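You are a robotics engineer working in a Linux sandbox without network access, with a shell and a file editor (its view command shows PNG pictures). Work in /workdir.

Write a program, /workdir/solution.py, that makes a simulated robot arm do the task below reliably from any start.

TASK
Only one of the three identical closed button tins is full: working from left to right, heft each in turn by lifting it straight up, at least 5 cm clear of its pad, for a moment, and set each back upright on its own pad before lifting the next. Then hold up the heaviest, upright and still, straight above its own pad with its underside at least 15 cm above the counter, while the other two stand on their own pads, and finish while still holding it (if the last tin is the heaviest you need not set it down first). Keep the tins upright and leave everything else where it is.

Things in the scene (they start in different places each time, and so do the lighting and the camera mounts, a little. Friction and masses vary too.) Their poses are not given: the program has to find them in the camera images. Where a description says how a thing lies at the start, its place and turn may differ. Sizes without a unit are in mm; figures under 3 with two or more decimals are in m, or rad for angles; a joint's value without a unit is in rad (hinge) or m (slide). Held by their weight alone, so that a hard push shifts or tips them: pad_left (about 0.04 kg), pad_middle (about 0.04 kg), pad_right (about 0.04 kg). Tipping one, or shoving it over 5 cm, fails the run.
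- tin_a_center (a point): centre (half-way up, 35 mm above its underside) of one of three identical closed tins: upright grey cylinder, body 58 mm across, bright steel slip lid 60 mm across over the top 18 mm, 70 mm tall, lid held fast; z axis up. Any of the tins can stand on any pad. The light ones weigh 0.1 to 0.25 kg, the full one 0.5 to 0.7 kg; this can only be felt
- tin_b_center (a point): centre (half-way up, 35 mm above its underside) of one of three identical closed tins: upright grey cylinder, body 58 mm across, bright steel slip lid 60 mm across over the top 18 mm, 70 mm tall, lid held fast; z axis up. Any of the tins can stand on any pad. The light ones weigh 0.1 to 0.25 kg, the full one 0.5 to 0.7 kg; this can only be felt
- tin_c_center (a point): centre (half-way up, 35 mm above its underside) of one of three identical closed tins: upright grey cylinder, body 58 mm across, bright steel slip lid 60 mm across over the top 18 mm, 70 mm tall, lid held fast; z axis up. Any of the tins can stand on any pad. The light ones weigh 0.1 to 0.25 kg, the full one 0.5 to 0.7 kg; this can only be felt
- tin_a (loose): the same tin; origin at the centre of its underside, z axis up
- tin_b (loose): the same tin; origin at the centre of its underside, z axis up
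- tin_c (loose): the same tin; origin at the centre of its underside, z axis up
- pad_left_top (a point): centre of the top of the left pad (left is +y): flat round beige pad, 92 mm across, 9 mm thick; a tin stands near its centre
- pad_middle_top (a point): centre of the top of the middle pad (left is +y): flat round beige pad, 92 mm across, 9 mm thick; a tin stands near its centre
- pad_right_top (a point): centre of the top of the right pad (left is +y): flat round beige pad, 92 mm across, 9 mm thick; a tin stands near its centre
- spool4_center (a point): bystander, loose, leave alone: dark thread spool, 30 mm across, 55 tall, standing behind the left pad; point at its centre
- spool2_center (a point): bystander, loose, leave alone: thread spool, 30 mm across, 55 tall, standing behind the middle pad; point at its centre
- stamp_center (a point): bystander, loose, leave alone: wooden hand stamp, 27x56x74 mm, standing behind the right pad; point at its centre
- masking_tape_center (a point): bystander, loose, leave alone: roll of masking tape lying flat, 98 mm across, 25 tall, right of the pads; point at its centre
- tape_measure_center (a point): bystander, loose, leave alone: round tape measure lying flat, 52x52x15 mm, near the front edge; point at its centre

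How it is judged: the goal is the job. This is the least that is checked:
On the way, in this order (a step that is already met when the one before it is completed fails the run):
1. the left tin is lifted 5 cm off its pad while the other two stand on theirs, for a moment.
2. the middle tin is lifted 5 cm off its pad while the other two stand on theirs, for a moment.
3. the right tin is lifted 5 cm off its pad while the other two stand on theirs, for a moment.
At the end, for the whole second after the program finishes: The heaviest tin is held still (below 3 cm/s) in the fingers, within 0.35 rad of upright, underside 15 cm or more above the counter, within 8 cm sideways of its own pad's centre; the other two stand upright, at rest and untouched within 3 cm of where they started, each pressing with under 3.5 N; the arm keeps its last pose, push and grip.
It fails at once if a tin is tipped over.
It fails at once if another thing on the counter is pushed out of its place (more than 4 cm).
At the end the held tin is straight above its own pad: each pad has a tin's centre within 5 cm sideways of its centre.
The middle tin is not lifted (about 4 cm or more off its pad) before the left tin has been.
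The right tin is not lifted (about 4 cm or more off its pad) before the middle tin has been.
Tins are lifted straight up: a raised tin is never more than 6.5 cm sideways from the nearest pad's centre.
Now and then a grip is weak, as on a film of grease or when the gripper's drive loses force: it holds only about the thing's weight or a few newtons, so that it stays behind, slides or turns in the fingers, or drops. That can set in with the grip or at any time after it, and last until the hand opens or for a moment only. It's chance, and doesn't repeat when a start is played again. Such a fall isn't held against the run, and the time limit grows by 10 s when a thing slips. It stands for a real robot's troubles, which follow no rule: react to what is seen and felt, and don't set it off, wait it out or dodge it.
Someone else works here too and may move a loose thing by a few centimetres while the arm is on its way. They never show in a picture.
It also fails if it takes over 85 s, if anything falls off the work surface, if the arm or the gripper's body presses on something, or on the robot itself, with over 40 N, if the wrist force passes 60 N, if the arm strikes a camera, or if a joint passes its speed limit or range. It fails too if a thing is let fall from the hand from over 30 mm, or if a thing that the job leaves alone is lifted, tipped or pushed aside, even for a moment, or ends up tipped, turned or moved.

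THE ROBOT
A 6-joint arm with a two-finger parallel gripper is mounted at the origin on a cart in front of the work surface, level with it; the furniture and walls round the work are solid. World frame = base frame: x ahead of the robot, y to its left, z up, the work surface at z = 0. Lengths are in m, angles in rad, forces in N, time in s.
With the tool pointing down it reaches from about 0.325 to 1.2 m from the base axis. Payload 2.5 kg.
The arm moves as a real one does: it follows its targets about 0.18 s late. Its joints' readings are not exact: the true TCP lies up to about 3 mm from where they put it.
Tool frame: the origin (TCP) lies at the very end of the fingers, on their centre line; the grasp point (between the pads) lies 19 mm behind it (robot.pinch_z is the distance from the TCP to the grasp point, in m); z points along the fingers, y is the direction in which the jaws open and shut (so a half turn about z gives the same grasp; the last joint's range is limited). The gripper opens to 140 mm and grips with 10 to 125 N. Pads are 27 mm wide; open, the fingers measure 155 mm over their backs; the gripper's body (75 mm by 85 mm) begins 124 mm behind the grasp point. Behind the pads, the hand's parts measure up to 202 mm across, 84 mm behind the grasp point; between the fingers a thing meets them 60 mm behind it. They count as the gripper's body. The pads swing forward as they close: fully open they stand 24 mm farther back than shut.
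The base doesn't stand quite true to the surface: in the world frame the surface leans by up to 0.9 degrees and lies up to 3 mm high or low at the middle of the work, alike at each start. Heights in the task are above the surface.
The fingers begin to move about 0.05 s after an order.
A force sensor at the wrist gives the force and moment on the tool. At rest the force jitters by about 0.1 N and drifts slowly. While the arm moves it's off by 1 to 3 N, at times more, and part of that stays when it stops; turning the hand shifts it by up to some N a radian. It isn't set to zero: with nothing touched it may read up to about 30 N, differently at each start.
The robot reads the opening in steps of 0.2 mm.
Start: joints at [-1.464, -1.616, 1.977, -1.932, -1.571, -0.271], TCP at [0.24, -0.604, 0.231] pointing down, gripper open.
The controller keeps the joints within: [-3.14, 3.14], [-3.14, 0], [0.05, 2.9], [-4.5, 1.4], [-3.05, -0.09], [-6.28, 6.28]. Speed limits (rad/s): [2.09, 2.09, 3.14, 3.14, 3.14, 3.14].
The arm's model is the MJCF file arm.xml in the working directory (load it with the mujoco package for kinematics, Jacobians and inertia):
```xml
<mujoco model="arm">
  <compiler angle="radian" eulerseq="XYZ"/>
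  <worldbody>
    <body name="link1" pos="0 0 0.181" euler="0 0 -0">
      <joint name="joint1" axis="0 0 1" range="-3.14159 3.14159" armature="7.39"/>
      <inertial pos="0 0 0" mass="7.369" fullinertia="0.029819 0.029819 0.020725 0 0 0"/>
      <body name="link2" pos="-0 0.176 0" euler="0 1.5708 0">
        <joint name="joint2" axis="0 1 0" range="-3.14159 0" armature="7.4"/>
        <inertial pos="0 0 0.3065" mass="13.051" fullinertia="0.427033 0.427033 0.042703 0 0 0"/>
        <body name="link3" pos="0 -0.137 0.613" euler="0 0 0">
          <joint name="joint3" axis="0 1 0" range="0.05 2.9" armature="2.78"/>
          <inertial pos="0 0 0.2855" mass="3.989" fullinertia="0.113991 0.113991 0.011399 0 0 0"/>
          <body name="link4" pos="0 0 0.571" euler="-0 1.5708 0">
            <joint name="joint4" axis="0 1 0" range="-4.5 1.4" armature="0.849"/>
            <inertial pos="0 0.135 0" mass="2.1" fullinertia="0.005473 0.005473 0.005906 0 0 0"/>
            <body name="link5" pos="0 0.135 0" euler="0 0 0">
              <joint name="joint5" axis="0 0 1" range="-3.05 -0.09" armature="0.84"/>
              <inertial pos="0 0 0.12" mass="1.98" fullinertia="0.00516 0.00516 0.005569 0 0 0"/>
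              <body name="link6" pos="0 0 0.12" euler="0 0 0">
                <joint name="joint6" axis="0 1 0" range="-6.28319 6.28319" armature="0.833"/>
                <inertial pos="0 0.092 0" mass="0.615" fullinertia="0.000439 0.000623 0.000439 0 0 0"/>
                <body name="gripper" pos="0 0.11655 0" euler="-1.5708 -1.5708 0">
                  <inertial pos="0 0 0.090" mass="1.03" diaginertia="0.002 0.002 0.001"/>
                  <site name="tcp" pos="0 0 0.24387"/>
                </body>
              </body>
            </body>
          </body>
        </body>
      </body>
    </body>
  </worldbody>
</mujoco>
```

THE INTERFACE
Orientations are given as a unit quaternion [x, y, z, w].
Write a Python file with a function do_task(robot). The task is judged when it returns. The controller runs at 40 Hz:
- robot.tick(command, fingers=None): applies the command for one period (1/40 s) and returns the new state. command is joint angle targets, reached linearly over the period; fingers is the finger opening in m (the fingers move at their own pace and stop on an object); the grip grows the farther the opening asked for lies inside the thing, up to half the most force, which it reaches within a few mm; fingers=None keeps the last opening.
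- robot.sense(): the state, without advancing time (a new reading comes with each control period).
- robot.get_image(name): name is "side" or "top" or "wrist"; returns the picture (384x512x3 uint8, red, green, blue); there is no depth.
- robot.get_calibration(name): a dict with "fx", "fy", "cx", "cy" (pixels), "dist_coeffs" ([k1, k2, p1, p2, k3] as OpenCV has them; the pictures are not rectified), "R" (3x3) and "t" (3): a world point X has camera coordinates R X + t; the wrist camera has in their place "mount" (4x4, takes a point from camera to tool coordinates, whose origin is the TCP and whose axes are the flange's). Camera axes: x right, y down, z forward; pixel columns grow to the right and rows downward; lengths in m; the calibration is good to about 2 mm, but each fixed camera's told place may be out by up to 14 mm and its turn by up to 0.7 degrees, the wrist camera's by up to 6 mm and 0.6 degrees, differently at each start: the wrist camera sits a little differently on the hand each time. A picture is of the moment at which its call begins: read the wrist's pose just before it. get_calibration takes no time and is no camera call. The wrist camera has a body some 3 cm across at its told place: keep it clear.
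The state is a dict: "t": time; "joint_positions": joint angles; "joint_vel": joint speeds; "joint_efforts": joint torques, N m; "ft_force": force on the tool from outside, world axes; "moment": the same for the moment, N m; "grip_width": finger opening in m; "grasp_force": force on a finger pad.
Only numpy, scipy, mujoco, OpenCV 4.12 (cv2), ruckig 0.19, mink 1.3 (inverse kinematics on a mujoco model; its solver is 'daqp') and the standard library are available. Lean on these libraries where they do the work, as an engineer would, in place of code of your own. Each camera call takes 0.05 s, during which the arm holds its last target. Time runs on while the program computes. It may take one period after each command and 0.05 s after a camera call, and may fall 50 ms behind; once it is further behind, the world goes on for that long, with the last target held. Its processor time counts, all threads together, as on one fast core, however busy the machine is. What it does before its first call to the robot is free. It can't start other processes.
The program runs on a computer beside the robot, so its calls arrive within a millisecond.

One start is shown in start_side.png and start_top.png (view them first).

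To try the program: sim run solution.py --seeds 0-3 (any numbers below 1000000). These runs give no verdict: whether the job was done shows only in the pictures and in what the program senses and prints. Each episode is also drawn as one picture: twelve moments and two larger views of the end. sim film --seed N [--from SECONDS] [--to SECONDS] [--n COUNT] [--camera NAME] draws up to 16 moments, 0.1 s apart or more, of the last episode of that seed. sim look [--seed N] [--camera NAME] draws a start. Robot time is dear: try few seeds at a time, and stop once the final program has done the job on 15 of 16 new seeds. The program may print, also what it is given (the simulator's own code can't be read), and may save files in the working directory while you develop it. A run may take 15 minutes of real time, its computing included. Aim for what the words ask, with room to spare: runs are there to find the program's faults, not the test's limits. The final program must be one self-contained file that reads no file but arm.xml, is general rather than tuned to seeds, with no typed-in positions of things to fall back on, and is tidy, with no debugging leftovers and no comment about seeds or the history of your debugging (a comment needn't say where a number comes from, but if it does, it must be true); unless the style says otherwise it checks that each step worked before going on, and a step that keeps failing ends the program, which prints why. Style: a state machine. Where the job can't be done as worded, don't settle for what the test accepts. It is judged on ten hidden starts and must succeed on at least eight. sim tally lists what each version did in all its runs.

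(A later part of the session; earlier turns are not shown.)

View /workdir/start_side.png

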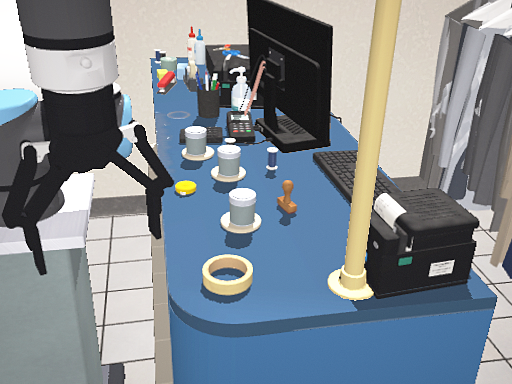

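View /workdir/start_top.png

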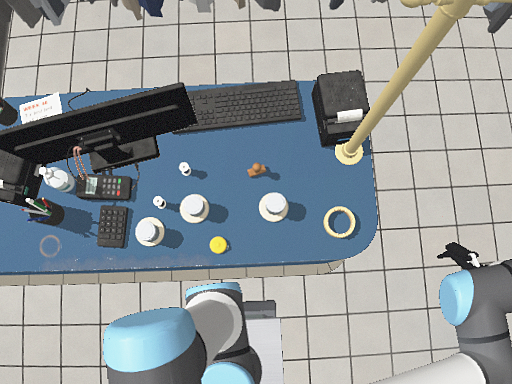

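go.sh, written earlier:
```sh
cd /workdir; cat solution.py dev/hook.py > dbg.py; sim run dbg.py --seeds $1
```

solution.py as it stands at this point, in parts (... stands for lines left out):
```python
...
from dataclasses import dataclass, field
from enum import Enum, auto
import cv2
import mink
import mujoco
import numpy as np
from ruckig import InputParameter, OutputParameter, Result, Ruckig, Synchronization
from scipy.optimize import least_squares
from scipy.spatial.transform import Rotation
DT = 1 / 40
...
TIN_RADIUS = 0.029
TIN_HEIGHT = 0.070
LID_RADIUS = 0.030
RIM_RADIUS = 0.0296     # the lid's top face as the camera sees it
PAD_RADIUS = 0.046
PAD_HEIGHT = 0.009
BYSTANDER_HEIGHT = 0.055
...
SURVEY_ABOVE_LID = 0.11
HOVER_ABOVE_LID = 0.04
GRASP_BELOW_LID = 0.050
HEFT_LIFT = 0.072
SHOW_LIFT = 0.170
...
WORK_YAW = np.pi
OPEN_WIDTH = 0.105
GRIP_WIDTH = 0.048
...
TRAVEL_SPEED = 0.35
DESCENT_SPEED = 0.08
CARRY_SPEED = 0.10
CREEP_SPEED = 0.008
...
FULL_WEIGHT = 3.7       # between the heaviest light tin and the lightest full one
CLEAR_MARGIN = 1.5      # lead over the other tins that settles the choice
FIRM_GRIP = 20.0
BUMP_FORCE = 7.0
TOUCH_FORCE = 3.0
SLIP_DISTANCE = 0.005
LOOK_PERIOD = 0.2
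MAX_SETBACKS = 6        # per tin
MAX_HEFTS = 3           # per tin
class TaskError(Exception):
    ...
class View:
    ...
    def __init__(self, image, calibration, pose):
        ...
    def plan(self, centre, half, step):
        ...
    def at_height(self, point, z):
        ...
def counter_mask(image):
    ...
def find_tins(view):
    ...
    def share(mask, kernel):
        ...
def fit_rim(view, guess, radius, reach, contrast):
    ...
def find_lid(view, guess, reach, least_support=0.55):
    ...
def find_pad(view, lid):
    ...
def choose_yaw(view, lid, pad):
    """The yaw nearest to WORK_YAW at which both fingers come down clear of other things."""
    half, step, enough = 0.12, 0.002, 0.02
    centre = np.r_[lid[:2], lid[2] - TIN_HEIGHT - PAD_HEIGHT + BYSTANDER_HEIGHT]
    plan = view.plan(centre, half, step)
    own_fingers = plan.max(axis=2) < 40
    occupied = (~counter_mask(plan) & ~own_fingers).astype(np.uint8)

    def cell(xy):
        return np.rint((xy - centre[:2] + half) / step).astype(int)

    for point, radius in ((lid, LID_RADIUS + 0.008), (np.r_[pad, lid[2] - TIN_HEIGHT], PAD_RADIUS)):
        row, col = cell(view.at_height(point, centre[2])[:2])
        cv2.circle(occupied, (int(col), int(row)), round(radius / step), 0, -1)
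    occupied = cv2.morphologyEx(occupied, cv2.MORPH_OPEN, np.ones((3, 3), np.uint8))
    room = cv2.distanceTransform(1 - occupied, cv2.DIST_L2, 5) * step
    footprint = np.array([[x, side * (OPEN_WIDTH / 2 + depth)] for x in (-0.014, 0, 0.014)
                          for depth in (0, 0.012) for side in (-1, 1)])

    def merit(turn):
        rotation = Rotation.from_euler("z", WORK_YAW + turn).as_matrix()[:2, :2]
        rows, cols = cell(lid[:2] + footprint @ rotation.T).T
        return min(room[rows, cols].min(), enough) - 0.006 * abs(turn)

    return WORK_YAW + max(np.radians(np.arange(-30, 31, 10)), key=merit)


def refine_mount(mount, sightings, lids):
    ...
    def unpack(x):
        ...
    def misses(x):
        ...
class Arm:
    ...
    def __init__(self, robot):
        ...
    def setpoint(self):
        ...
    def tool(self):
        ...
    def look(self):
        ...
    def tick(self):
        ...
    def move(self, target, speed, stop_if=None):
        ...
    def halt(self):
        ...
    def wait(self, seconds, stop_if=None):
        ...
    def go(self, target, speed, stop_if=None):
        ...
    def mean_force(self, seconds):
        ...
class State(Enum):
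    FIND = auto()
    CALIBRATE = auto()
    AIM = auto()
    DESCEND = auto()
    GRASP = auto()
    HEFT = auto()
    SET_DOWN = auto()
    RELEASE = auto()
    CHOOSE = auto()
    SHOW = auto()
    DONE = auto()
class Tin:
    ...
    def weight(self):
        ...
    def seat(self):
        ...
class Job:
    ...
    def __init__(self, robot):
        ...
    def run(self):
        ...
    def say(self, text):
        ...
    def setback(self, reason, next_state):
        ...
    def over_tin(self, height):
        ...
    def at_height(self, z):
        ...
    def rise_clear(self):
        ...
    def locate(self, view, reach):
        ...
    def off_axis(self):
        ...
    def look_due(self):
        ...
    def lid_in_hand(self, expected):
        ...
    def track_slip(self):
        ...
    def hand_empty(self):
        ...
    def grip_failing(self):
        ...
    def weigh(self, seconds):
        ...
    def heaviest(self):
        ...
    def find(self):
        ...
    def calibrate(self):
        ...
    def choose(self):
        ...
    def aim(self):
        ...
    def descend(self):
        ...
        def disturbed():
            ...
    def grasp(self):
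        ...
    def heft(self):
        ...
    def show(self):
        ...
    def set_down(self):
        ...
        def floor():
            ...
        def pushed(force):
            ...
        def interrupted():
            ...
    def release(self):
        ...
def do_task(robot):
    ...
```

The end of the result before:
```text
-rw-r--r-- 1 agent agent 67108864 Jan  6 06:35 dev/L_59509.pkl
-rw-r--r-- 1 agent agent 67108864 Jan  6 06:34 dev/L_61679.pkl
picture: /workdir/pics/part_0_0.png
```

```bash
cd /workdir; sed -i 's/half, step, enough = 0.12, 0.002, 0.02/half, step, enough = 0.12, 0.002, 0.015/' solution.py; bash dev/go.sh 2-7
```

```text
seed 2: ran (51.14 s, 0.17 s of it while the program computed)
  peaks (forces smoothed over 0.04 s; joint_speed as a share of its limit): {'wrist_N': 8.11, 'joint_speed': 0.5}
  printed:
         0.0 CALIBRATE mount [ 3.3 -1.1 -3.3] lids [ 606.2  187.7   77.8  609.2   -6.9   78.   502.8 -197.7   77.6]
         6.5 AIM lid [605.2 188.6  77.8] off-pad [0.  2.5] yaw 180
        10.8 GRASP hold [-0.3 -0.3 49.9] w 58.1 f 62 dF [-0.5  0.   4.5]
    [ 14.6 s] left tin weighs 1.8 N
        11.9 HEFT slip [ 0.1  0.  -0.1] miss 0
        14.6 SET_DOWN slip [ 0.1  0.  -0.1] dz 0.3 Fmax 8.0
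        17.6 RELEASE lid [604.9 188.3  77.8] off-pad [-0.2  2.3]
        19.0 AIM lid [609.3  -6.9  78. ] off-pad [ 5.9 -2.3] yaw 170
    [ 24.6 s] middle tin: no firm grip
        23.5 GRASP hold [-0.3 -0.3 50.2] w 59.7 f 5 dF [ 0.2 -0.2  0.1]
        24.6 RELEASE lid [609.3  -7.1  78. ] off-pad [ 5.9 -2.6]
        26.1 AIM lid [609.4  -7.1  78. ] off-pad [ 5.9 -2.5] yaw 170
        30.1 GRASP hold [-0.2 -0.3 49.5] w 58.1 f 62 dF [-0.3 -0.1  4.8]
    [ 34.0 s] middle tin weighs 1.5 N
        31.2 HEFT slip [-0.1 -0.   0.4] miss 0
        34.0 SET_DOWN slip [-0.1 -0.   0.5] dz 0.1 Fmax 2.5
        36.9 RELEASE lid [608.7  -7.4  78. ] off-pad [ 5.3 -2.9]
        38.4 AIM lid [ 503.2 -199.6   77.6] off-pad [-2.5  1.7] yaw 180
        42.6 GRASP hold [ 0.2 -0.3 48.6] w 58.1 f 62 dF [-0.5  0.7  6.6]
    [ 46.5 s] right tin weighs 6.0 N
        43.8 HEFT slip [ 0.2  0.  -0.3] miss 0
    [ 49.6 s] holding up the right tin, 5.8 N
        46.5 SHOW slip [ 0.2 -0.  -0.3] miss 0
    key 60301
seed 3: ran (51.59 s, 0.17 s of it while the program computed)
  peaks (forces smoothed over 0.04 s; joint_speed as a share of its limit): {'wrist_N': 9.73, 'joint_speed': 0.51}
  printed:
         0.0 CALIBRATE mount [ 0.2 -1.  -1.8] lids [ 382.3  247.3   75.7  471.7   42.    78.5  492.6 -212.    79.8]
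        13.0 AIM lid [382.  248.3  75.7] off-pad [-2.3  1.2] yaw 210
        17.9 GRASP hold [-1.  -0.5 50.7] w 58.1 f 62 dF [-0.4  0.1  6.4]
    [ 21.7 s] left tin weighs 2.3 N
        19.0 HEFT slip [ 0.1 -0.1  0. ] miss 0
        21.7 SET_DOWN slip [ 0.2  0.  -0.2] dz 0.4 Fmax 9.4
        24.6 RELEASE lid [381.1 248.1  75.7] off-pad [-3.2  0.8]
        26.1 AIM lid [471.4  42.1  78.5] off-pad [-2.8  3.5] yaw 180
        30.4 GRASP hold [-0.7  0.1 49.3] w 58.1 f 62 dF [-0.4  0.1  6.2]
    [ 34.2 s] middle tin weighs 1.5 N
        31.5 HEFT slip [ 0.  -0.   0.1] miss 0
        34.2 SET_DOWN slip [ 0.1  0.  -0.1] dz 0.3 Fmax 11.0
        37.2 RELEASE lid [470.8  42.1  78.5] off-pad [-3.4  3.4]
        38.6 AIM lid [ 491.8 -213.2   79.8] off-pad [-7.4  8.2] yaw 180
        43.1 GRASP hold [-0.3  0.1 48.7] w 58.1 f 62 dF [-1.1  1.   7. ]
    [ 47.0 s] right tin weighs 6.3 N
        44.2 HEFT slip [ 0.1 -0.1 -0.1] miss 0
    [ 50.1 s] holding up the right tin, 6.2 N
        47.0 SHOW slip [ 0.1 -0.1  0. ] miss 0
    key 76407
seed 4: ran (14.15 s)
  peaks (forces smoothed over 0.04 s; joint_speed as a share of its limit): {'wrist_N': 1.46, 'joint_speed': 0.51}
  printed:
    key 41216
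    [ 12.8 s] stopped: the wrist camera's views of the lids do not agree
seed 5: ran (73.72 s, 0.22 s of it while the program computed)
  peaks (forces smoothed over 0.04 s; joint_speed as a share of its limit): {'wrist_N': 7.79, 'joint_speed': 0.5}
  printed:
         0.0 CALIBRATE mount [-3.5 -1.5 -4.2] lids [ 565.4  154.2   77.4  499.2  -97.3   76.3  495.3 -257.4   77.9]
         6.2 AIM lid [564.  156.9  77.4] off-pad [-0.7  6.9] yaw 180
    [ 11.8 s] left tin: no firm grip
        10.7 GRASP hold [-0.6 -0.  49.5] w 59.5 f 13 dF [0.7 0.1 1. ]
        11.8 RELEASE lid [563.9 156.9  77.4] off-pad [-0.6  6.9]
        13.3 AIM lid [564.1 156.9  77.4] off-pad [-0.5  6.9] yaw 180
        16.6 GRASP hold [-0.5 -0.  49.3] w 58.1 f 62 dF [-1.  -0.   5.5]
    [ 20.4 s] left tin weighs 5.0 N
        17.7 HEFT slip [-0.   0.   0.1] miss 0
        20.4 SET_DOWN slip [0.  0.  0.1] dz 0.4 Fmax 4.0
        23.3 RELEASE lid [562.6 156.9  77.4] off-pad [-2.   6.9]
        24.7 AIM lid [498.7 -96.7  76.3] off-pad [-2.8  0.9] yaw 180
    [ 30.2 s] middle tin: no firm grip
        29.1 GRASP hold [-0.5  0.  49.6] w 59.3 f 15 dF [0.2 0.  0.1]
        30.2 RELEASE lid [498.6 -96.7  76.3] off-pad [-2.8  0.8]
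        31.8 AIM lid [498.7 -96.9  76.3] off-pad [-2.8  0.8] yaw 180
    [ 36.2 s] middle tin: no firm grip
        35.1 GRASP hold [-0.5  0.  49.6] w 59.7 f 4 dF [0.4 0.1 0.2]
        36.2 RELEASE lid [498.7 -97.1  76.3] off-pad [-2.7  0.6]
        37.7 AIM lid [498.8 -97.2  76.3] off-pad [-2.7  0.5] yaw 180
        41.0 GRASP hold [-0.4  0.1 49. ] w 58.1 f 62 dF [-0.5  0.3  5.8]
    [ 44.9 s] middle tin weighs 2.1 N
        42.1 HEFT slip [ 0.1 -0.1  0. ] miss 0
        44.9 SET_DOWN slip [ 0.  -0.1  0.1] dz 0.3 Fmax 9.5
        47.8 RELEASE lid [498.1 -97.2  76.3] off-pad [-3.4  0.5]
        49.2 AIM lid [ 495.5 -257.9   77.9] off-pad [-1.6 -3. ] yaw 200
        53.8 GRASP hold [ 0.1  0.2 47.6] w 58.1 f 62 dF [-0.4  0.4  6. ]
    [ 57.6 s] right tin weighs 2.0 N
        54.9 HEFT slip [ 0.1 -0.  -0.2] miss 0
        57.6 SET_DOWN slip [ 0.  -0.1 -0.1] dz 0.4 Fmax 8.9
        60.6 RELEASE lid [ 494.9 -258.4   77.9] off-pad [-2.1 -3.3]
        62.0 AIM lid [562.6 157.   77.4] off-pad [-2.  7.] yaw 180
        67.0 GRASP hold [-0.6 -0.1 49.4] w 58.1 f 62 dF [-1.  -0.1  5.5]
    [ 72.2 s] holding up the left tin, 5.6 N
        68.0 SHOW slip [ 0.3  0.1 -0.5] miss 0
    key 58123
seed 6: ran (45.13 s, 0.15 s of it while the program computed)
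  peaks (forces smoothed over 0.04 s; joint_speed as a share of its limit): {'wrist_N': 8.91, 'joint_speed': 0.5}
  printed:
         0.0 CALIBRATE mount [ 0.6 -2.2  0.1] lids [ 481.3  238.5   77.5  497.6   22.7   78.1  555.6 -234.    81.9]
         6.6 AIM lid [481.4 239.7  77.5] off-pad [-4.7  9.2] yaw 210
        11.4 GRASP hold [-0.9 -0.3 50.2] w 58.1 f 62 dF [-1.1 -0.2  6.2]
    [ 15.2 s] left tin weighs 2.2 N
        12.6 HEFT slip [ 0.1  0.  -0.2] miss 0
        15.2 SET_DOWN slip [ 0.2  0.  -0.2] dz 0.3 Fmax 9.7
        18.2 RELEASE lid [480.5 239.6  77.5] off-pad [-5.5  9.2]
        19.7 AIM lid [497.4  22.8  78.1] off-pad [-6.7 -4.9] yaw 180
        24.0 GRASP hold [-0.8  0.2 49.9] w 58.1 f 62 dF [-0.9  0.3  6.3]
    [ 27.8 s] middle tin weighs 1.1 N
        25.1 HEFT slip [ 0.1 -0.  -0.1] miss 0
        27.8 SET_DOWN slip [ 0.1 -0.  -0.1] dz 0.3 Fmax 10.9
        30.7 RELEASE lid [496.6  23.   78.1] off-pad [-7.4 -4.8]
        32.2 AIM lid [ 554.9 -236.    81.9] off-pad [ 3.6 -2.7] yaw 180
        36.6 GRASP hold [ 0.1  0.1 47.2] w 57.9 f 62 dF [-0.9  0.8  6.7]
    [ 40.5 s] right tin weighs 5.3 N
        37.8 HEFT slip [ 0. -0.  0.] miss 0
    [ 43.6 s] holding up the right tin, 5.4 N
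        40.5 SHOW slip [ 0.1 -0.  -0.1] miss 0
    key 102586
seed 7: ran (62.02 s, 0.24 s of it while the program computed)
  peaks (forces smoothed over 0.04 s; joint_speed as a share of its limit): {'wrist_N': 9.56, 'joint_speed': 0.51}
  printed:
         0.0 CALIBRATE mount [ 1.1  1.  -3. ] lids [ 401.   227.4   75.4  537.5   85.8   78.7  468.7 -140.3   78.6]
        13.2 AIM lid [401.7 228.   75.4] off-pad [-4.8  0.4] yaw 200
        17.7 GRASP hold [-1.2 -0.9 51.4] w 58.1 f 62 dF [-1.  -0.1  6.4]
    [ 21.5 s] left tin weighs 1.2 N
        18.8 HEFT slip [-0.   0.   0.1] miss 0
        21.5 SET_DOWN slip [0.1 0.  0. ] dz 0.3 Fmax 11.0
        24.5 RELEASE lid [401.3 227.5  75.4] off-pad [-5.1 -0. ]
        25.9 AIM lid [536.9  85.4  78.7] off-pad [5.2 4.9] yaw 180
        30.1 GRASP hold [-1.2 -0.4 50.3] w 58.1 f 62 dF [-1.3  0.3  6.7]
    [ 33.9 s] middle tin weighs 5.9 N
        31.1 HEFT slip [ 0.2 -0.  -0.2] miss 0
        33.9 SET_DOWN slip [ 0.2 -0.  -0.2] dz 0.4 Fmax 5.5
        36.8 RELEASE lid [535.5  85.   78.7] off-pad [3.9 4.4]
        38.2 AIM lid [ 466.7 -141.4   78.6] off-pad [-6.5 -3.5] yaw 180
        42.6 GRASP hold [-0.7 -0.4 49.3] w 58.1 f 62 dF [-1.   0.7  6.7]
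    [ 46.5 s] right tin weighs 1.8 N
        43.7 HEFT slip [ 0.1 -0.  -0.1] miss 0
        46.5 SET_DOWN slip [ 0.  -0.  -0.1] dz 0.3 Fmax 11.3
        49.4 RELEASE lid [ 465.7 -142.    78.6] off-pad [-7.2 -4.1]
        50.8 AIM lid [535.5  85.1  78.7] off-pad [3.7 4.5] yaw 180
        55.2 GRASP hold [-1.  -0.4 50.2] w 58.1 f 62 dF [-1.3  0.4  6.7]
    [ 60.4 s] holding up the middle tin, 4.8 N
        56.3 SHOW slip [ 0.1 -0.  -0.2] miss 0
    key 94110
seed 2 drawn, picture: /workdir/pics/film_12_2.png
seed 3 drawn, picture: /workdir/pics/film_12_3.png
seed 4 drawn, picture: /workdir/pics/film_12_4.png
seed 5 drawn, picture: /workdir/pics/film_12_5.png
seed 6 drawn, picture: /workdir/pics/film_12_6.png
seed 7 drawn, picture: /workdir/pics/film_12_7.png
6 run
```

```bash
cd /workdir; cat > dev/cal.py <<'E'
import pickle,numpy as np,cv2,sys
np.set_printoptions(precision=1,suppress=True,linewidth=200)
rows=[]
for k in sys.argv[1:]:
    L=pickle.load(open(f'dev/L_{k}.pkl','rb'));print(k)
    for i,g,r,reach,(c,rr,s) in L['fit'][:18]:
        o=L['img'][i][2][:3,3];print(i,g*1e3,(o+(c-o)*r/rr)*1e3,round(rr*1e3,1),round(s,2))
    rows.append(np.hstack([cv2.imdecode(L['img'][i][3],1) for i in range(3)]))
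cv2.imwrite('dev/z.png',np.vstack(rows))
E
python dev/cal.py 41216 76407 94110
python - <<'E'
import pickle,numpy as np,cv2
img=np.full((1000,1800,3),255,np.uint8)
for n,k in enumerate((94110,58123,60301)):
    L=pickle.load(open(f'/workdir/dev/L_{k}.pkl','rb'));T=np.array(L['tick']);f=T[:,10]-np.median(T[:200,10]);y0=170+n*330
    for v in range(-8,9,2):cv2.line(img,(0,y0-v*18),(1800,y0-v*18),(220,220,220))
    cv2.polylines(img,[np.c_[T[:,0]*24,y0-f*18].astype(np.int32)],0,(0,0,200))
    cv2.polylines(img,[np.c_[T[:,0]*24,y0+150-T[:,7]*700].astype(np.int32)],0,(200,0,0))
cv2.imwrite('/workdir/dev/f.png',img)
np.set_printoptions(precision=3,suppress=True,linewidth=200)
print(T[(T[:,0]>23.6)&(T[:,0]<25.4)][:,[0,7,10,11,12,13]]);print(T[(T[:,0]>30.3)&(T[:,0]<31.3)][:,[0,7,10,11,12,13]])
E
```

View /workdir/dev/z.png

View /workdir/dev/f.png

```text
41216
0 [431. 153.  79.] [444.9 160.9  69.3] 28.8 1.0
0 [491. -54.  79.] [520.1 -47.6  90. ] 30.6 0.57
0 [ 578. -231.   79.] [ 607.1 -231.7   71.3] 28.9 1.0
1 [431. 153.  79.] [447.6 111.  146.1] 37.1 0.26
1 [491. -54.  79.] [519.3 -50.   68.3] 28.7 0.84
1 [ 578. -231.   79.] [ 574.7 -194.8   62.3] 28.2 0.24
2 [431. 153.  79.] [443.1 161.9  67.4] 28.6 1.0
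2 [491. -54.  79.] [518.2 -50.4  69.7] 28.8 1.0
2 [ 578. -231.   79.] [ 608.9 -233.2   68.2] 28.7 0.32
3 [431. 153.  79.] [444.6 161.7  68.1] 28.7 1.0
3 [491. -54.  79.] [519.1 -41.7  82.3] 29.9 0.48
3 [ 578. -231.   79.] [ 607.1 -231.2   71.8] 29.0 1.0
4 [431. 153.  79.] [438.9 108.6 146. ] 37.1 0.51
4 [491. -54.  79.] [519.  -49.8  69.2] 28.8 0.96
4 [ 578. -231.   79.] [ 563.  -183.5   86. ] 30.2 0.34
5 [431. 153.  79.] [442.9 161.4  67.9] 28.6 1.0
5 [491. -54.  79.] [518.3 -50.5  69.4] 28.8 0.98
5 [ 578. -231.   79.] [ 525.6 -178.7  150.1] 37.6 0.43
76407
0 [377. 225.  79.] [381.7 248.3  74.3] 29.2 0.96
0 [464.  27.  79.] [471.4  42.3  75. ] 29.2 0.92
0 [ 491. -231.   79.] [ 492.5 -212.4   75.7] 29.3 1.0
1 [377. 225.  79.] [397.7 197.3 145.6] 37.0 0.33
1 [464.  27.  79.] [471.7  41.3  74.5] 29.2 0.68
1 [ 491. -231.   79.] [ 494.9 -225.2   62.4] 28.2 0.39
2 [377. 225.  79.] [382.4 246.8  73.2] 29.1 1.0
2 [464.  27.  79.] [471.9  41.6  76.9] 29.4 0.87
2 [ 491. -231.   79.] [ 491.8 -211.1   81.2] 29.8 0.98
3 [377. 225.  79.] [381.2 248.7  72.9] 29.1 0.99
3 [464.  27.  79.] [471.2  42.2  75.5] 29.3 0.81
3 [ 491. -231.   79.] [ 492.4 -211.5   77.2] 29.4 1.0
4 [377. 225.  79.] [389.8 193.8 149.6] 37.6 0.49
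4 [464.  27.  79.] [472.   41.3  74.3] 29.2 0.86
4 [ 491. -231.   79.] [ 487.3 -194.9   84.3] 30.1 0.42
5 [377. 225.  79.] [382.4 246.4  73.7] 29.1 1.0
5 [464.  27.  79.] [472.   41.7  76.7] 29.4 0.84
5 [ 491. -231.   79.] [ 491.9 -211.    81.1] 29.8 0.98
94110
0 [401. 219.  79.] [446.7 200.6  90.8] 30.7 0.3
0 [524.  81.  79.] [546.8  80.5  76.1] 29.3 0.36
0 [ 467. -135.   79.] [ 467.8 -139.2   76.8] 29.4 1.0
1 [401. 219.  79.] [399.7 226.3  69.2] 28.8 0.94
1 [524.  81.  79.] [536.9  84.1  75.1] 29.3 0.78
1 [ 467. -135.   79.] [ 468.1 -139.3   79.7] 29.7 0.52
2 [401. 219.  79.] [402.6 226.9  72.1] 29.0 0.99
2 [524.  81.  79.] [539.1  85.1  76. ] 29.3 0.93
2 [ 467. -135.   79.] [ 470.4 -141.2   75.1] 29.3 1.0
3 [401. 219.  79.] [399.1 227.7  72.1] 29.0 1.0
3 [524.  81.  79.] [529.2  83.2  80.2] 29.7 0.49
3 [ 467. -135.   79.] [ 467.9 -139.1   77.9] 29.5 0.56
4 [401. 219.  79.] [400.2 226.2  68.8] 28.7 0.93
4 [524.  81.  79.] [537.3  84.1  76.4] 29.4 0.81
4 [ 467. -135.   79.] [ 520.3 -105.4   81.2] 29.8 0.19
5 [401. 219.  79.] [402.7 226.8  72.8] 29.1 0.98
5 [524.  81.  79.] [539.4  85.3  75.3] 29.3 0.98
5 [ 467. -135.   79.] [ 470.4 -140.9   75.2] 29.3 1.0
[[ 23.625   0.028 -11.335   0.105   0.      0.105]
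 [ 23.65    0.028 -11.201   0.105   0.      0.105]
 [ 23.675   0.028 -11.253   0.105   0.      0.105]
 [ 23.7     0.028 -11.196   0.105   0.      0.105]
 [ 23.725   0.028 -11.344   0.105   0.      0.105]
 [ 23.75    0.028 -11.176   0.105   0.      0.105]
 [ 23.775   0.028 -11.262   0.105   0.      0.105]
 [ 23.8     0.028 -11.252   0.105   0.      0.105]
 [ 23.825   0.028 -11.343   0.105   0.      0.105]
 [ 23.85    0.028 -11.294   0.105   0.      0.105]
 [ 23.875   0.028 -11.218   0.105   0.      0.098]
 [ 23.9     0.028 -11.249   0.105   0.      0.091]
 [ 23.925   0.028 -11.484   0.101   0.      0.084]
 [ 23.95    0.028 -11.493   0.095   0.      0.077]
 [ 23.975   0.028 -11.531   0.089   0.      0.07 ]
 [ 24.      0.028 -11.498   0.083   0.      0.07 ]
 [ 24.025   0.028 -11.47    0.076   0.      0.068]
 [ 24.05    0.028 -11.4     0.071   0.      0.067]
 [ 24.075   0.028 -11.308   0.069   0.      0.065]
 [ 24.1     0.028 -11.337   0.067   0.      0.063]
 [ 24.125   0.028 -11.222   0.065   0.      0.062]
 [ 24.15    0.028 -11.274   0.064   0.      0.06 ]
 [ 24.175   0.028 -11.318   0.062   0.      0.058]
 [ 24.2     0.028 -11.114   0.06    0.126   0.056]
 [ 24.225   0.028  -6.835   0.059  23.504   0.055]
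 [ 24.25    0.028  -7.359   0.058  51.205   0.053]
 [ 24.275   0.028  -6.334   0.058  62.15    0.051]
 [ 24.3     0.028  -6.246   0.058  62.212   0.05 ]
 [ 24.325   0.028  -6.31    0.058  62.214   0.048]
 [ 24.35    0.028  -6.27    0.058  62.215   0.048]
 [ 24.375   0.028  -6.355   0.058  62.216   0.048]
 [ 24.4     0.028  -6.358   0.058  62.216   0.048]
 [ 24.425   0.028  -8.193   0.058  62.959   0.048]
 [ 24.45    0.028  -7.724   0.058  62.944   0.048]
 [ 24.475   0.028 -11.148   0.059  45.455   0.048]
 [ 24.5     0.028 -12.684   0.059  19.68    0.048]
 [ 24.525   0.028 -11.56    0.06    8.587   0.048]
 [ 24.55    0.028 -11.372   0.06    5.809   0.048]
 [ 24.575   0.028 -11.264   0.06    4.994   0.048]
 [ 24.6     0.028 -11.243   0.06    4.697   0.048]
 [ 24.625   0.028 -11.16    0.06    4.585   0.048]
 [ 24.7     0.028 -11.188   0.06    4.521   0.056]
 [ 24.725   0.028 -11.151   0.06    4.515   0.058]
 [ 24.75    0.028  -8.227   0.058  63.037   0.06 ]
 [ 24.775   0.028  -9.088   0.058  58.395   0.062]
 [ 24.8     0.028 -12.993   0.06    9.924   0.064]
 [ 24.825   0.028 -11.442   0.061   0.      0.066]
 [ 24.85    0.028 -11.472   0.063   0.      0.068]
 [ 24.875   0.028 -11.222   0.066   0.      0.07 ]
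 [ 24.9     0.028 -11.284   0.068   0.      0.105]
 [ 24.925   0.028 -11.256   0.07    0.      0.105]
 [ 24.95    0.028 -11.099   0.074   0.      0.105]
 [ 24.975   0.028 -11.077   0.08    0.      0.105]
 [ 25.      0.028 -11.083   0.086   0.      0.105]
 [ 25.025   0.028 -11.125   0.092   0.      0.105]
 [ 25.05    0.028 -11.065   0.099   0.      0.105]
 [ 25.075   0.028 -11.163   0.104   0.      0.105]
 [ 25.1     0.028 -11.21    0.105   0.      0.105]
 [ 25.125   0.028 -11.294   0.105   0.      0.105]
 [ 25.15    0.028 -11.459   0.105   0.      0.105]
 [ 25.175   0.028 -11.567   0.105   0.      0.105]
 [ 25.2     0.028 -11.69    0.105   0.      0.105]
 [ 25.225   0.028 -11.803   0.105   0.      0.105]
 [ 25.25    0.028 -12.169   0.105   0.      0.105]
 [ 25.275   0.029 -12.381   0.105   0.      0.105]
 [ 25.3     0.03  -12.804   0.105   0.      0.105]
 [ 25.325   0.031 -13.169   0.105   0.      0.105]
 [ 25.35    0.032 -13.054   0.105   0.      0.105]
 [ 25.375   0.034 -12.652   0.105   0.      0.105]]
[[ 30.325   0.028 -11.577   0.105   0.      0.105]
 [ 30.35    0.028 -11.535   0.105   0.      0.105]
 [ 30.375   0.028 -11.639   0.105   0.      0.105]
 [ 30.4     0.028 -11.707   0.105   0.      0.105]
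 [ 30.425   0.028 -11.577   0.105   0.      0.105]
 [ 30.45    0.028 -11.558   0.105   0.      0.105]
 [ 30.475   0.028 -11.606   0.105   0.      0.098]
 [ 30.5     0.028 -11.64    0.105   0.      0.091]
 [ 30.525   0.028 -11.877   0.101   0.      0.084]
 [ 30.55    0.028 -11.904   0.095   0.      0.077]
 [ 30.575   0.028 -11.848   0.089   0.      0.07 ]
 [ 30.6     0.028 -11.887   0.083   0.      0.07 ]
 [ 30.625   0.028 -11.83    0.076   0.      0.068]
 [ 30.65    0.028 -11.728   0.071   0.      0.067]
 [ 30.675   0.028 -11.661   0.069   0.      0.065]
 [ 30.7     0.028 -11.679   0.067   0.      0.063]
 [ 30.725   0.028 -11.622   0.065   0.      0.062]
 [ 30.75    0.028 -11.673   0.064   0.      0.06 ]
 [ 30.775   0.028 -11.651   0.062   0.      0.058]
 [ 30.8     0.028 -11.561   0.06    0.07    0.056]
 [ 30.825   0.028  -7.381   0.059  23.508   0.055]
 [ 30.85    0.028  -7.743   0.058  51.208   0.053]
 [ 30.875   0.028  -6.655   0.058  62.157   0.051]
 [ 30.9     0.028  -6.581   0.058  62.216   0.05 ]
 [ 30.925   0.028  -6.678   0.058  62.22    0.048]
 [ 30.95    0.028  -6.732   0.058  62.221   0.048]
 [ 30.975   0.028  -6.712   0.058  62.221   0.048]
 [ 31.      0.028  -6.698   0.058  62.221   0.048]
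 [ 31.025   0.028  -6.678   0.058  62.222   0.048]
 [ 31.05    0.028  -6.761   0.058  62.221   0.048]
 [ 31.075   0.028  -6.748   0.058  62.221   0.048]
 [ 31.1     0.028  -6.7     0.058  62.221   0.048]
 [ 31.125   0.028  -6.757   0.058  62.221   0.048]
 [ 31.15    0.028  -6.67    0.058  62.221   0.048]
 [ 31.175   0.028  -6.662   0.058  62.221   0.048]
 [ 31.2     0.028  -6.782   0.058  62.221   0.048]
 [ 31.225   0.028  -6.759   0.058  62.221   0.048]]
```

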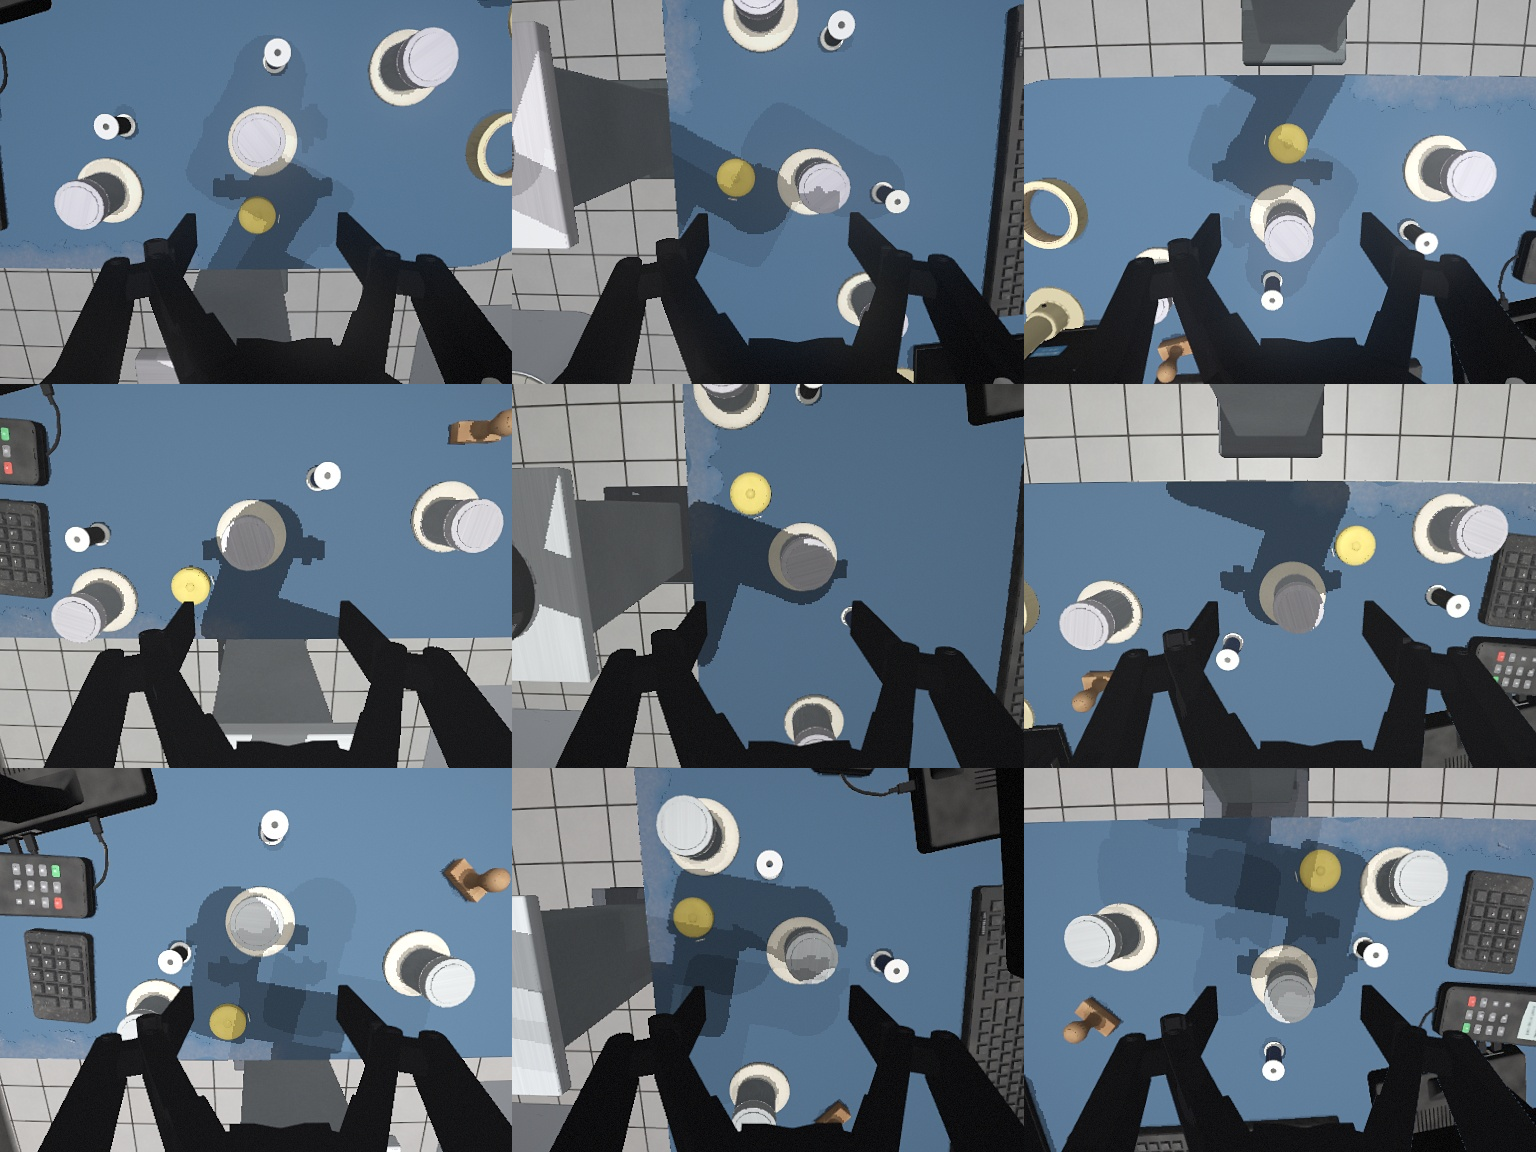

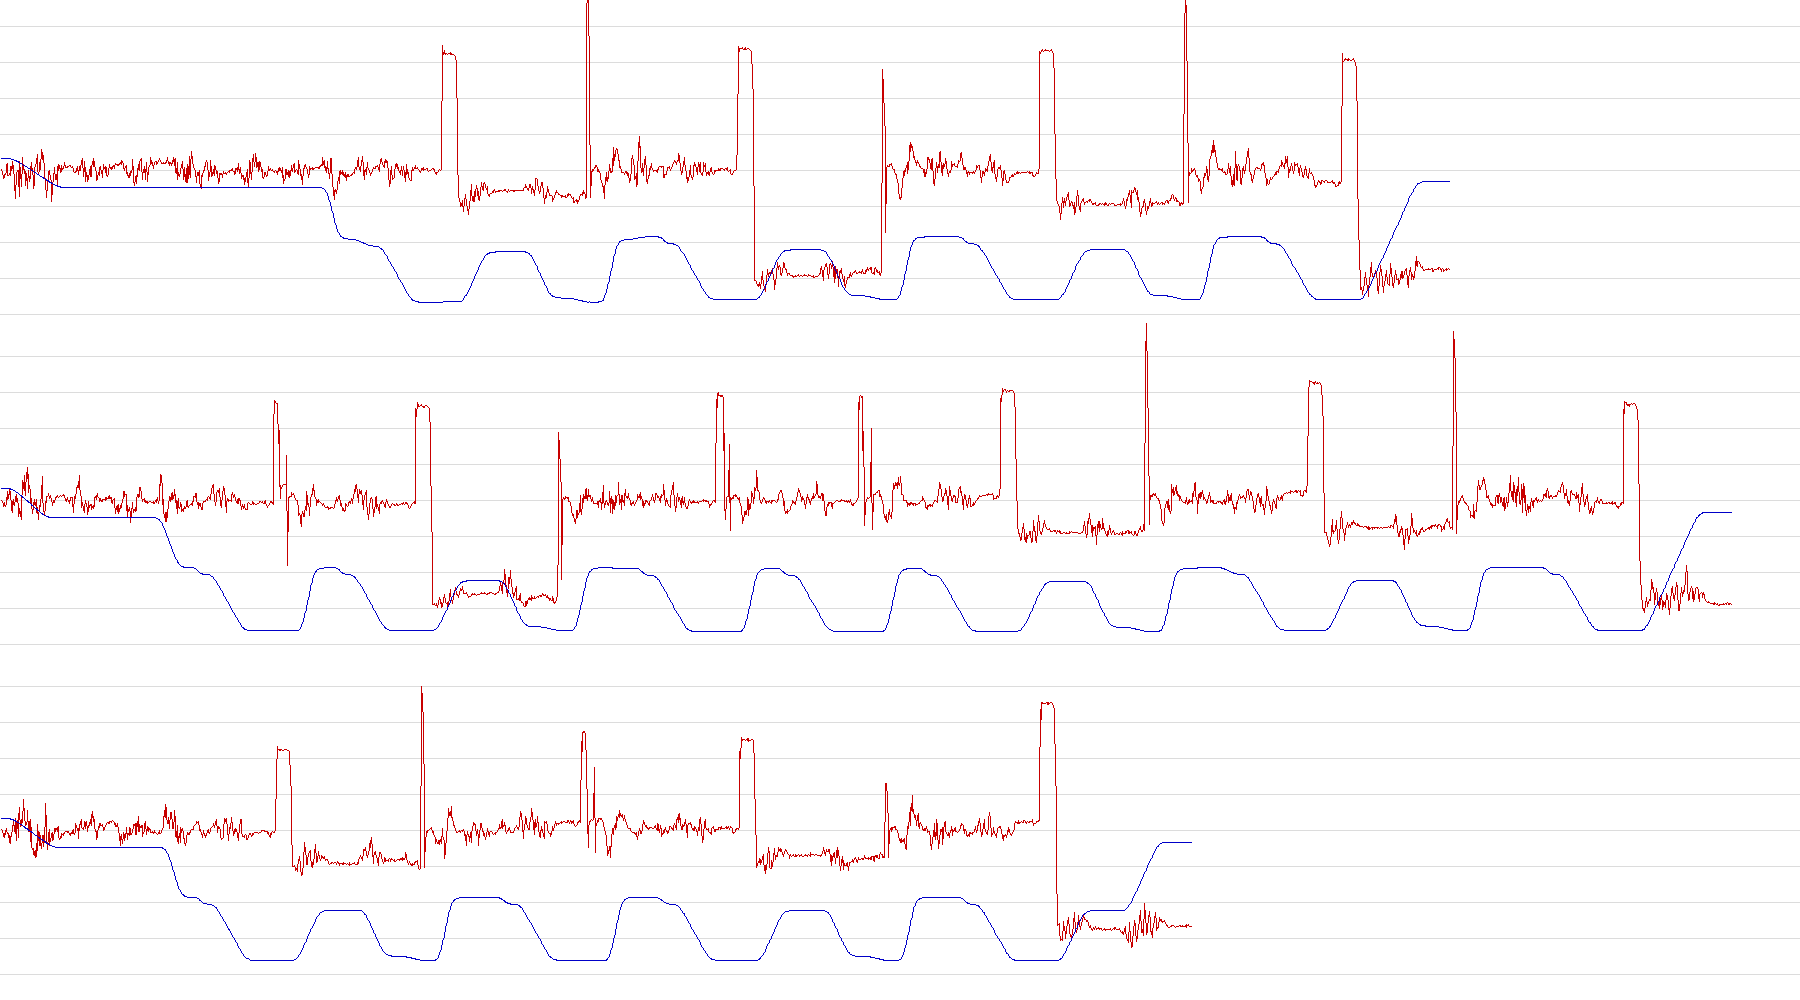

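```bash
cd /workdir; cat > dev/col.py <<'E'
import sys;sys.path.insert(0,'.')
from solution import *
import pickle,glob
np.set_printoptions(precision=2,suppress=True,linewidth=200)
for f in sorted(glob.glob('dev/L_*')):
    L=pickle.load(open(f,'rb'));A={0:[],1:[],2:[]}
    for i,g,r,reach,(c,rr,s) in L['fit']:
        if s<.68:continue
        v=View(cv2.imdecode(L['img'][i][3],1)[...,::-1].copy(),L['cal'],L['img'][i][2]);p=v.plan(c,.06,.001).astype(float)+1
        X,Y=np.mgrid[-60:61,-60:61];R=np.hypot(X,Y)
        ch=np.dstack([np.log(p[...,2]/p[...,0]),np.log(p[...,2]/p[...,1]),p[...,1]])
        if r<.04:A[0].append(ch[R<26])
        else:
            m=(X<-20)&(R>38)&(R<43);A[1].append(ch[m]);A[2].append(ch[(X<-20)&(R>50)&(R<55)])
    print(f)
    for k in A:
        if A[k]:print('  ',k,np.percentile(np.vstack(A[k]),[5,50,95],axis=0).T.ravel())
E
python dev/col.py
```

```text
dev/L_102586.pkl
   0 [  0.02   0.03   0.04   0.02   0.04   0.04 157.   179.   235.  ]
   1 [ -0.12  -0.09  -0.06  -0.09  -0.07  -0.05 164.   177.   230.  ]
   2 [  0.5    0.56   0.62   0.21   0.24   0.27  74.    80.   113.  ]
dev/L_41216.pkl
   0 [  0.03   0.04   0.05   0.03   0.05   0.06 142.   216.   235.  ]
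dev/L_58123.pkl
   0 [  0.     0.02   0.03   0.     0.03   0.05 132.   187.   256.  ]
   1 [ -0.13  -0.1   -0.07  -0.1   -0.08  -0.06 188.   224.   244.  ]
   2 [  0.45   0.5    0.54   0.18   0.21   0.24  81.   110.   133.  ]
dev/L_60301.pkl
   0 [  0.01   0.02   0.03   0.     0.01   0.02 135.   170.   251.  ]
   1 [ -0.11  -0.08  -0.    -0.08  -0.06  -0.01 176.   237.   256.  ]
   2 [  0.43   0.48   0.54   0.17   0.2    0.23  90.   125.   152.  ]
dev/L_76407.pkl
   0 [  0.01   0.02   0.03   0.01   0.02   0.04 115.   133.   213.  ]
   1 [ -0.14  -0.12  -0.06  -0.11  -0.09  -0.05 133.   142.   255.  ]
   2 [  0.27   0.44   0.5    0.13   0.19   0.23  66.    69.   143.  ]
dev/L_94110.pkl
   0 [  0.01   0.03   0.04  -0.01   0.02   0.02 101.   111.   212.  ]
   1 [ -0.14  -0.11  -0.08  -0.1   -0.08  -0.05 135.   167.   225.  ]
   2 [  0.45   0.51   0.58   0.19   0.23   0.27  53.    73.   114.  ]
```

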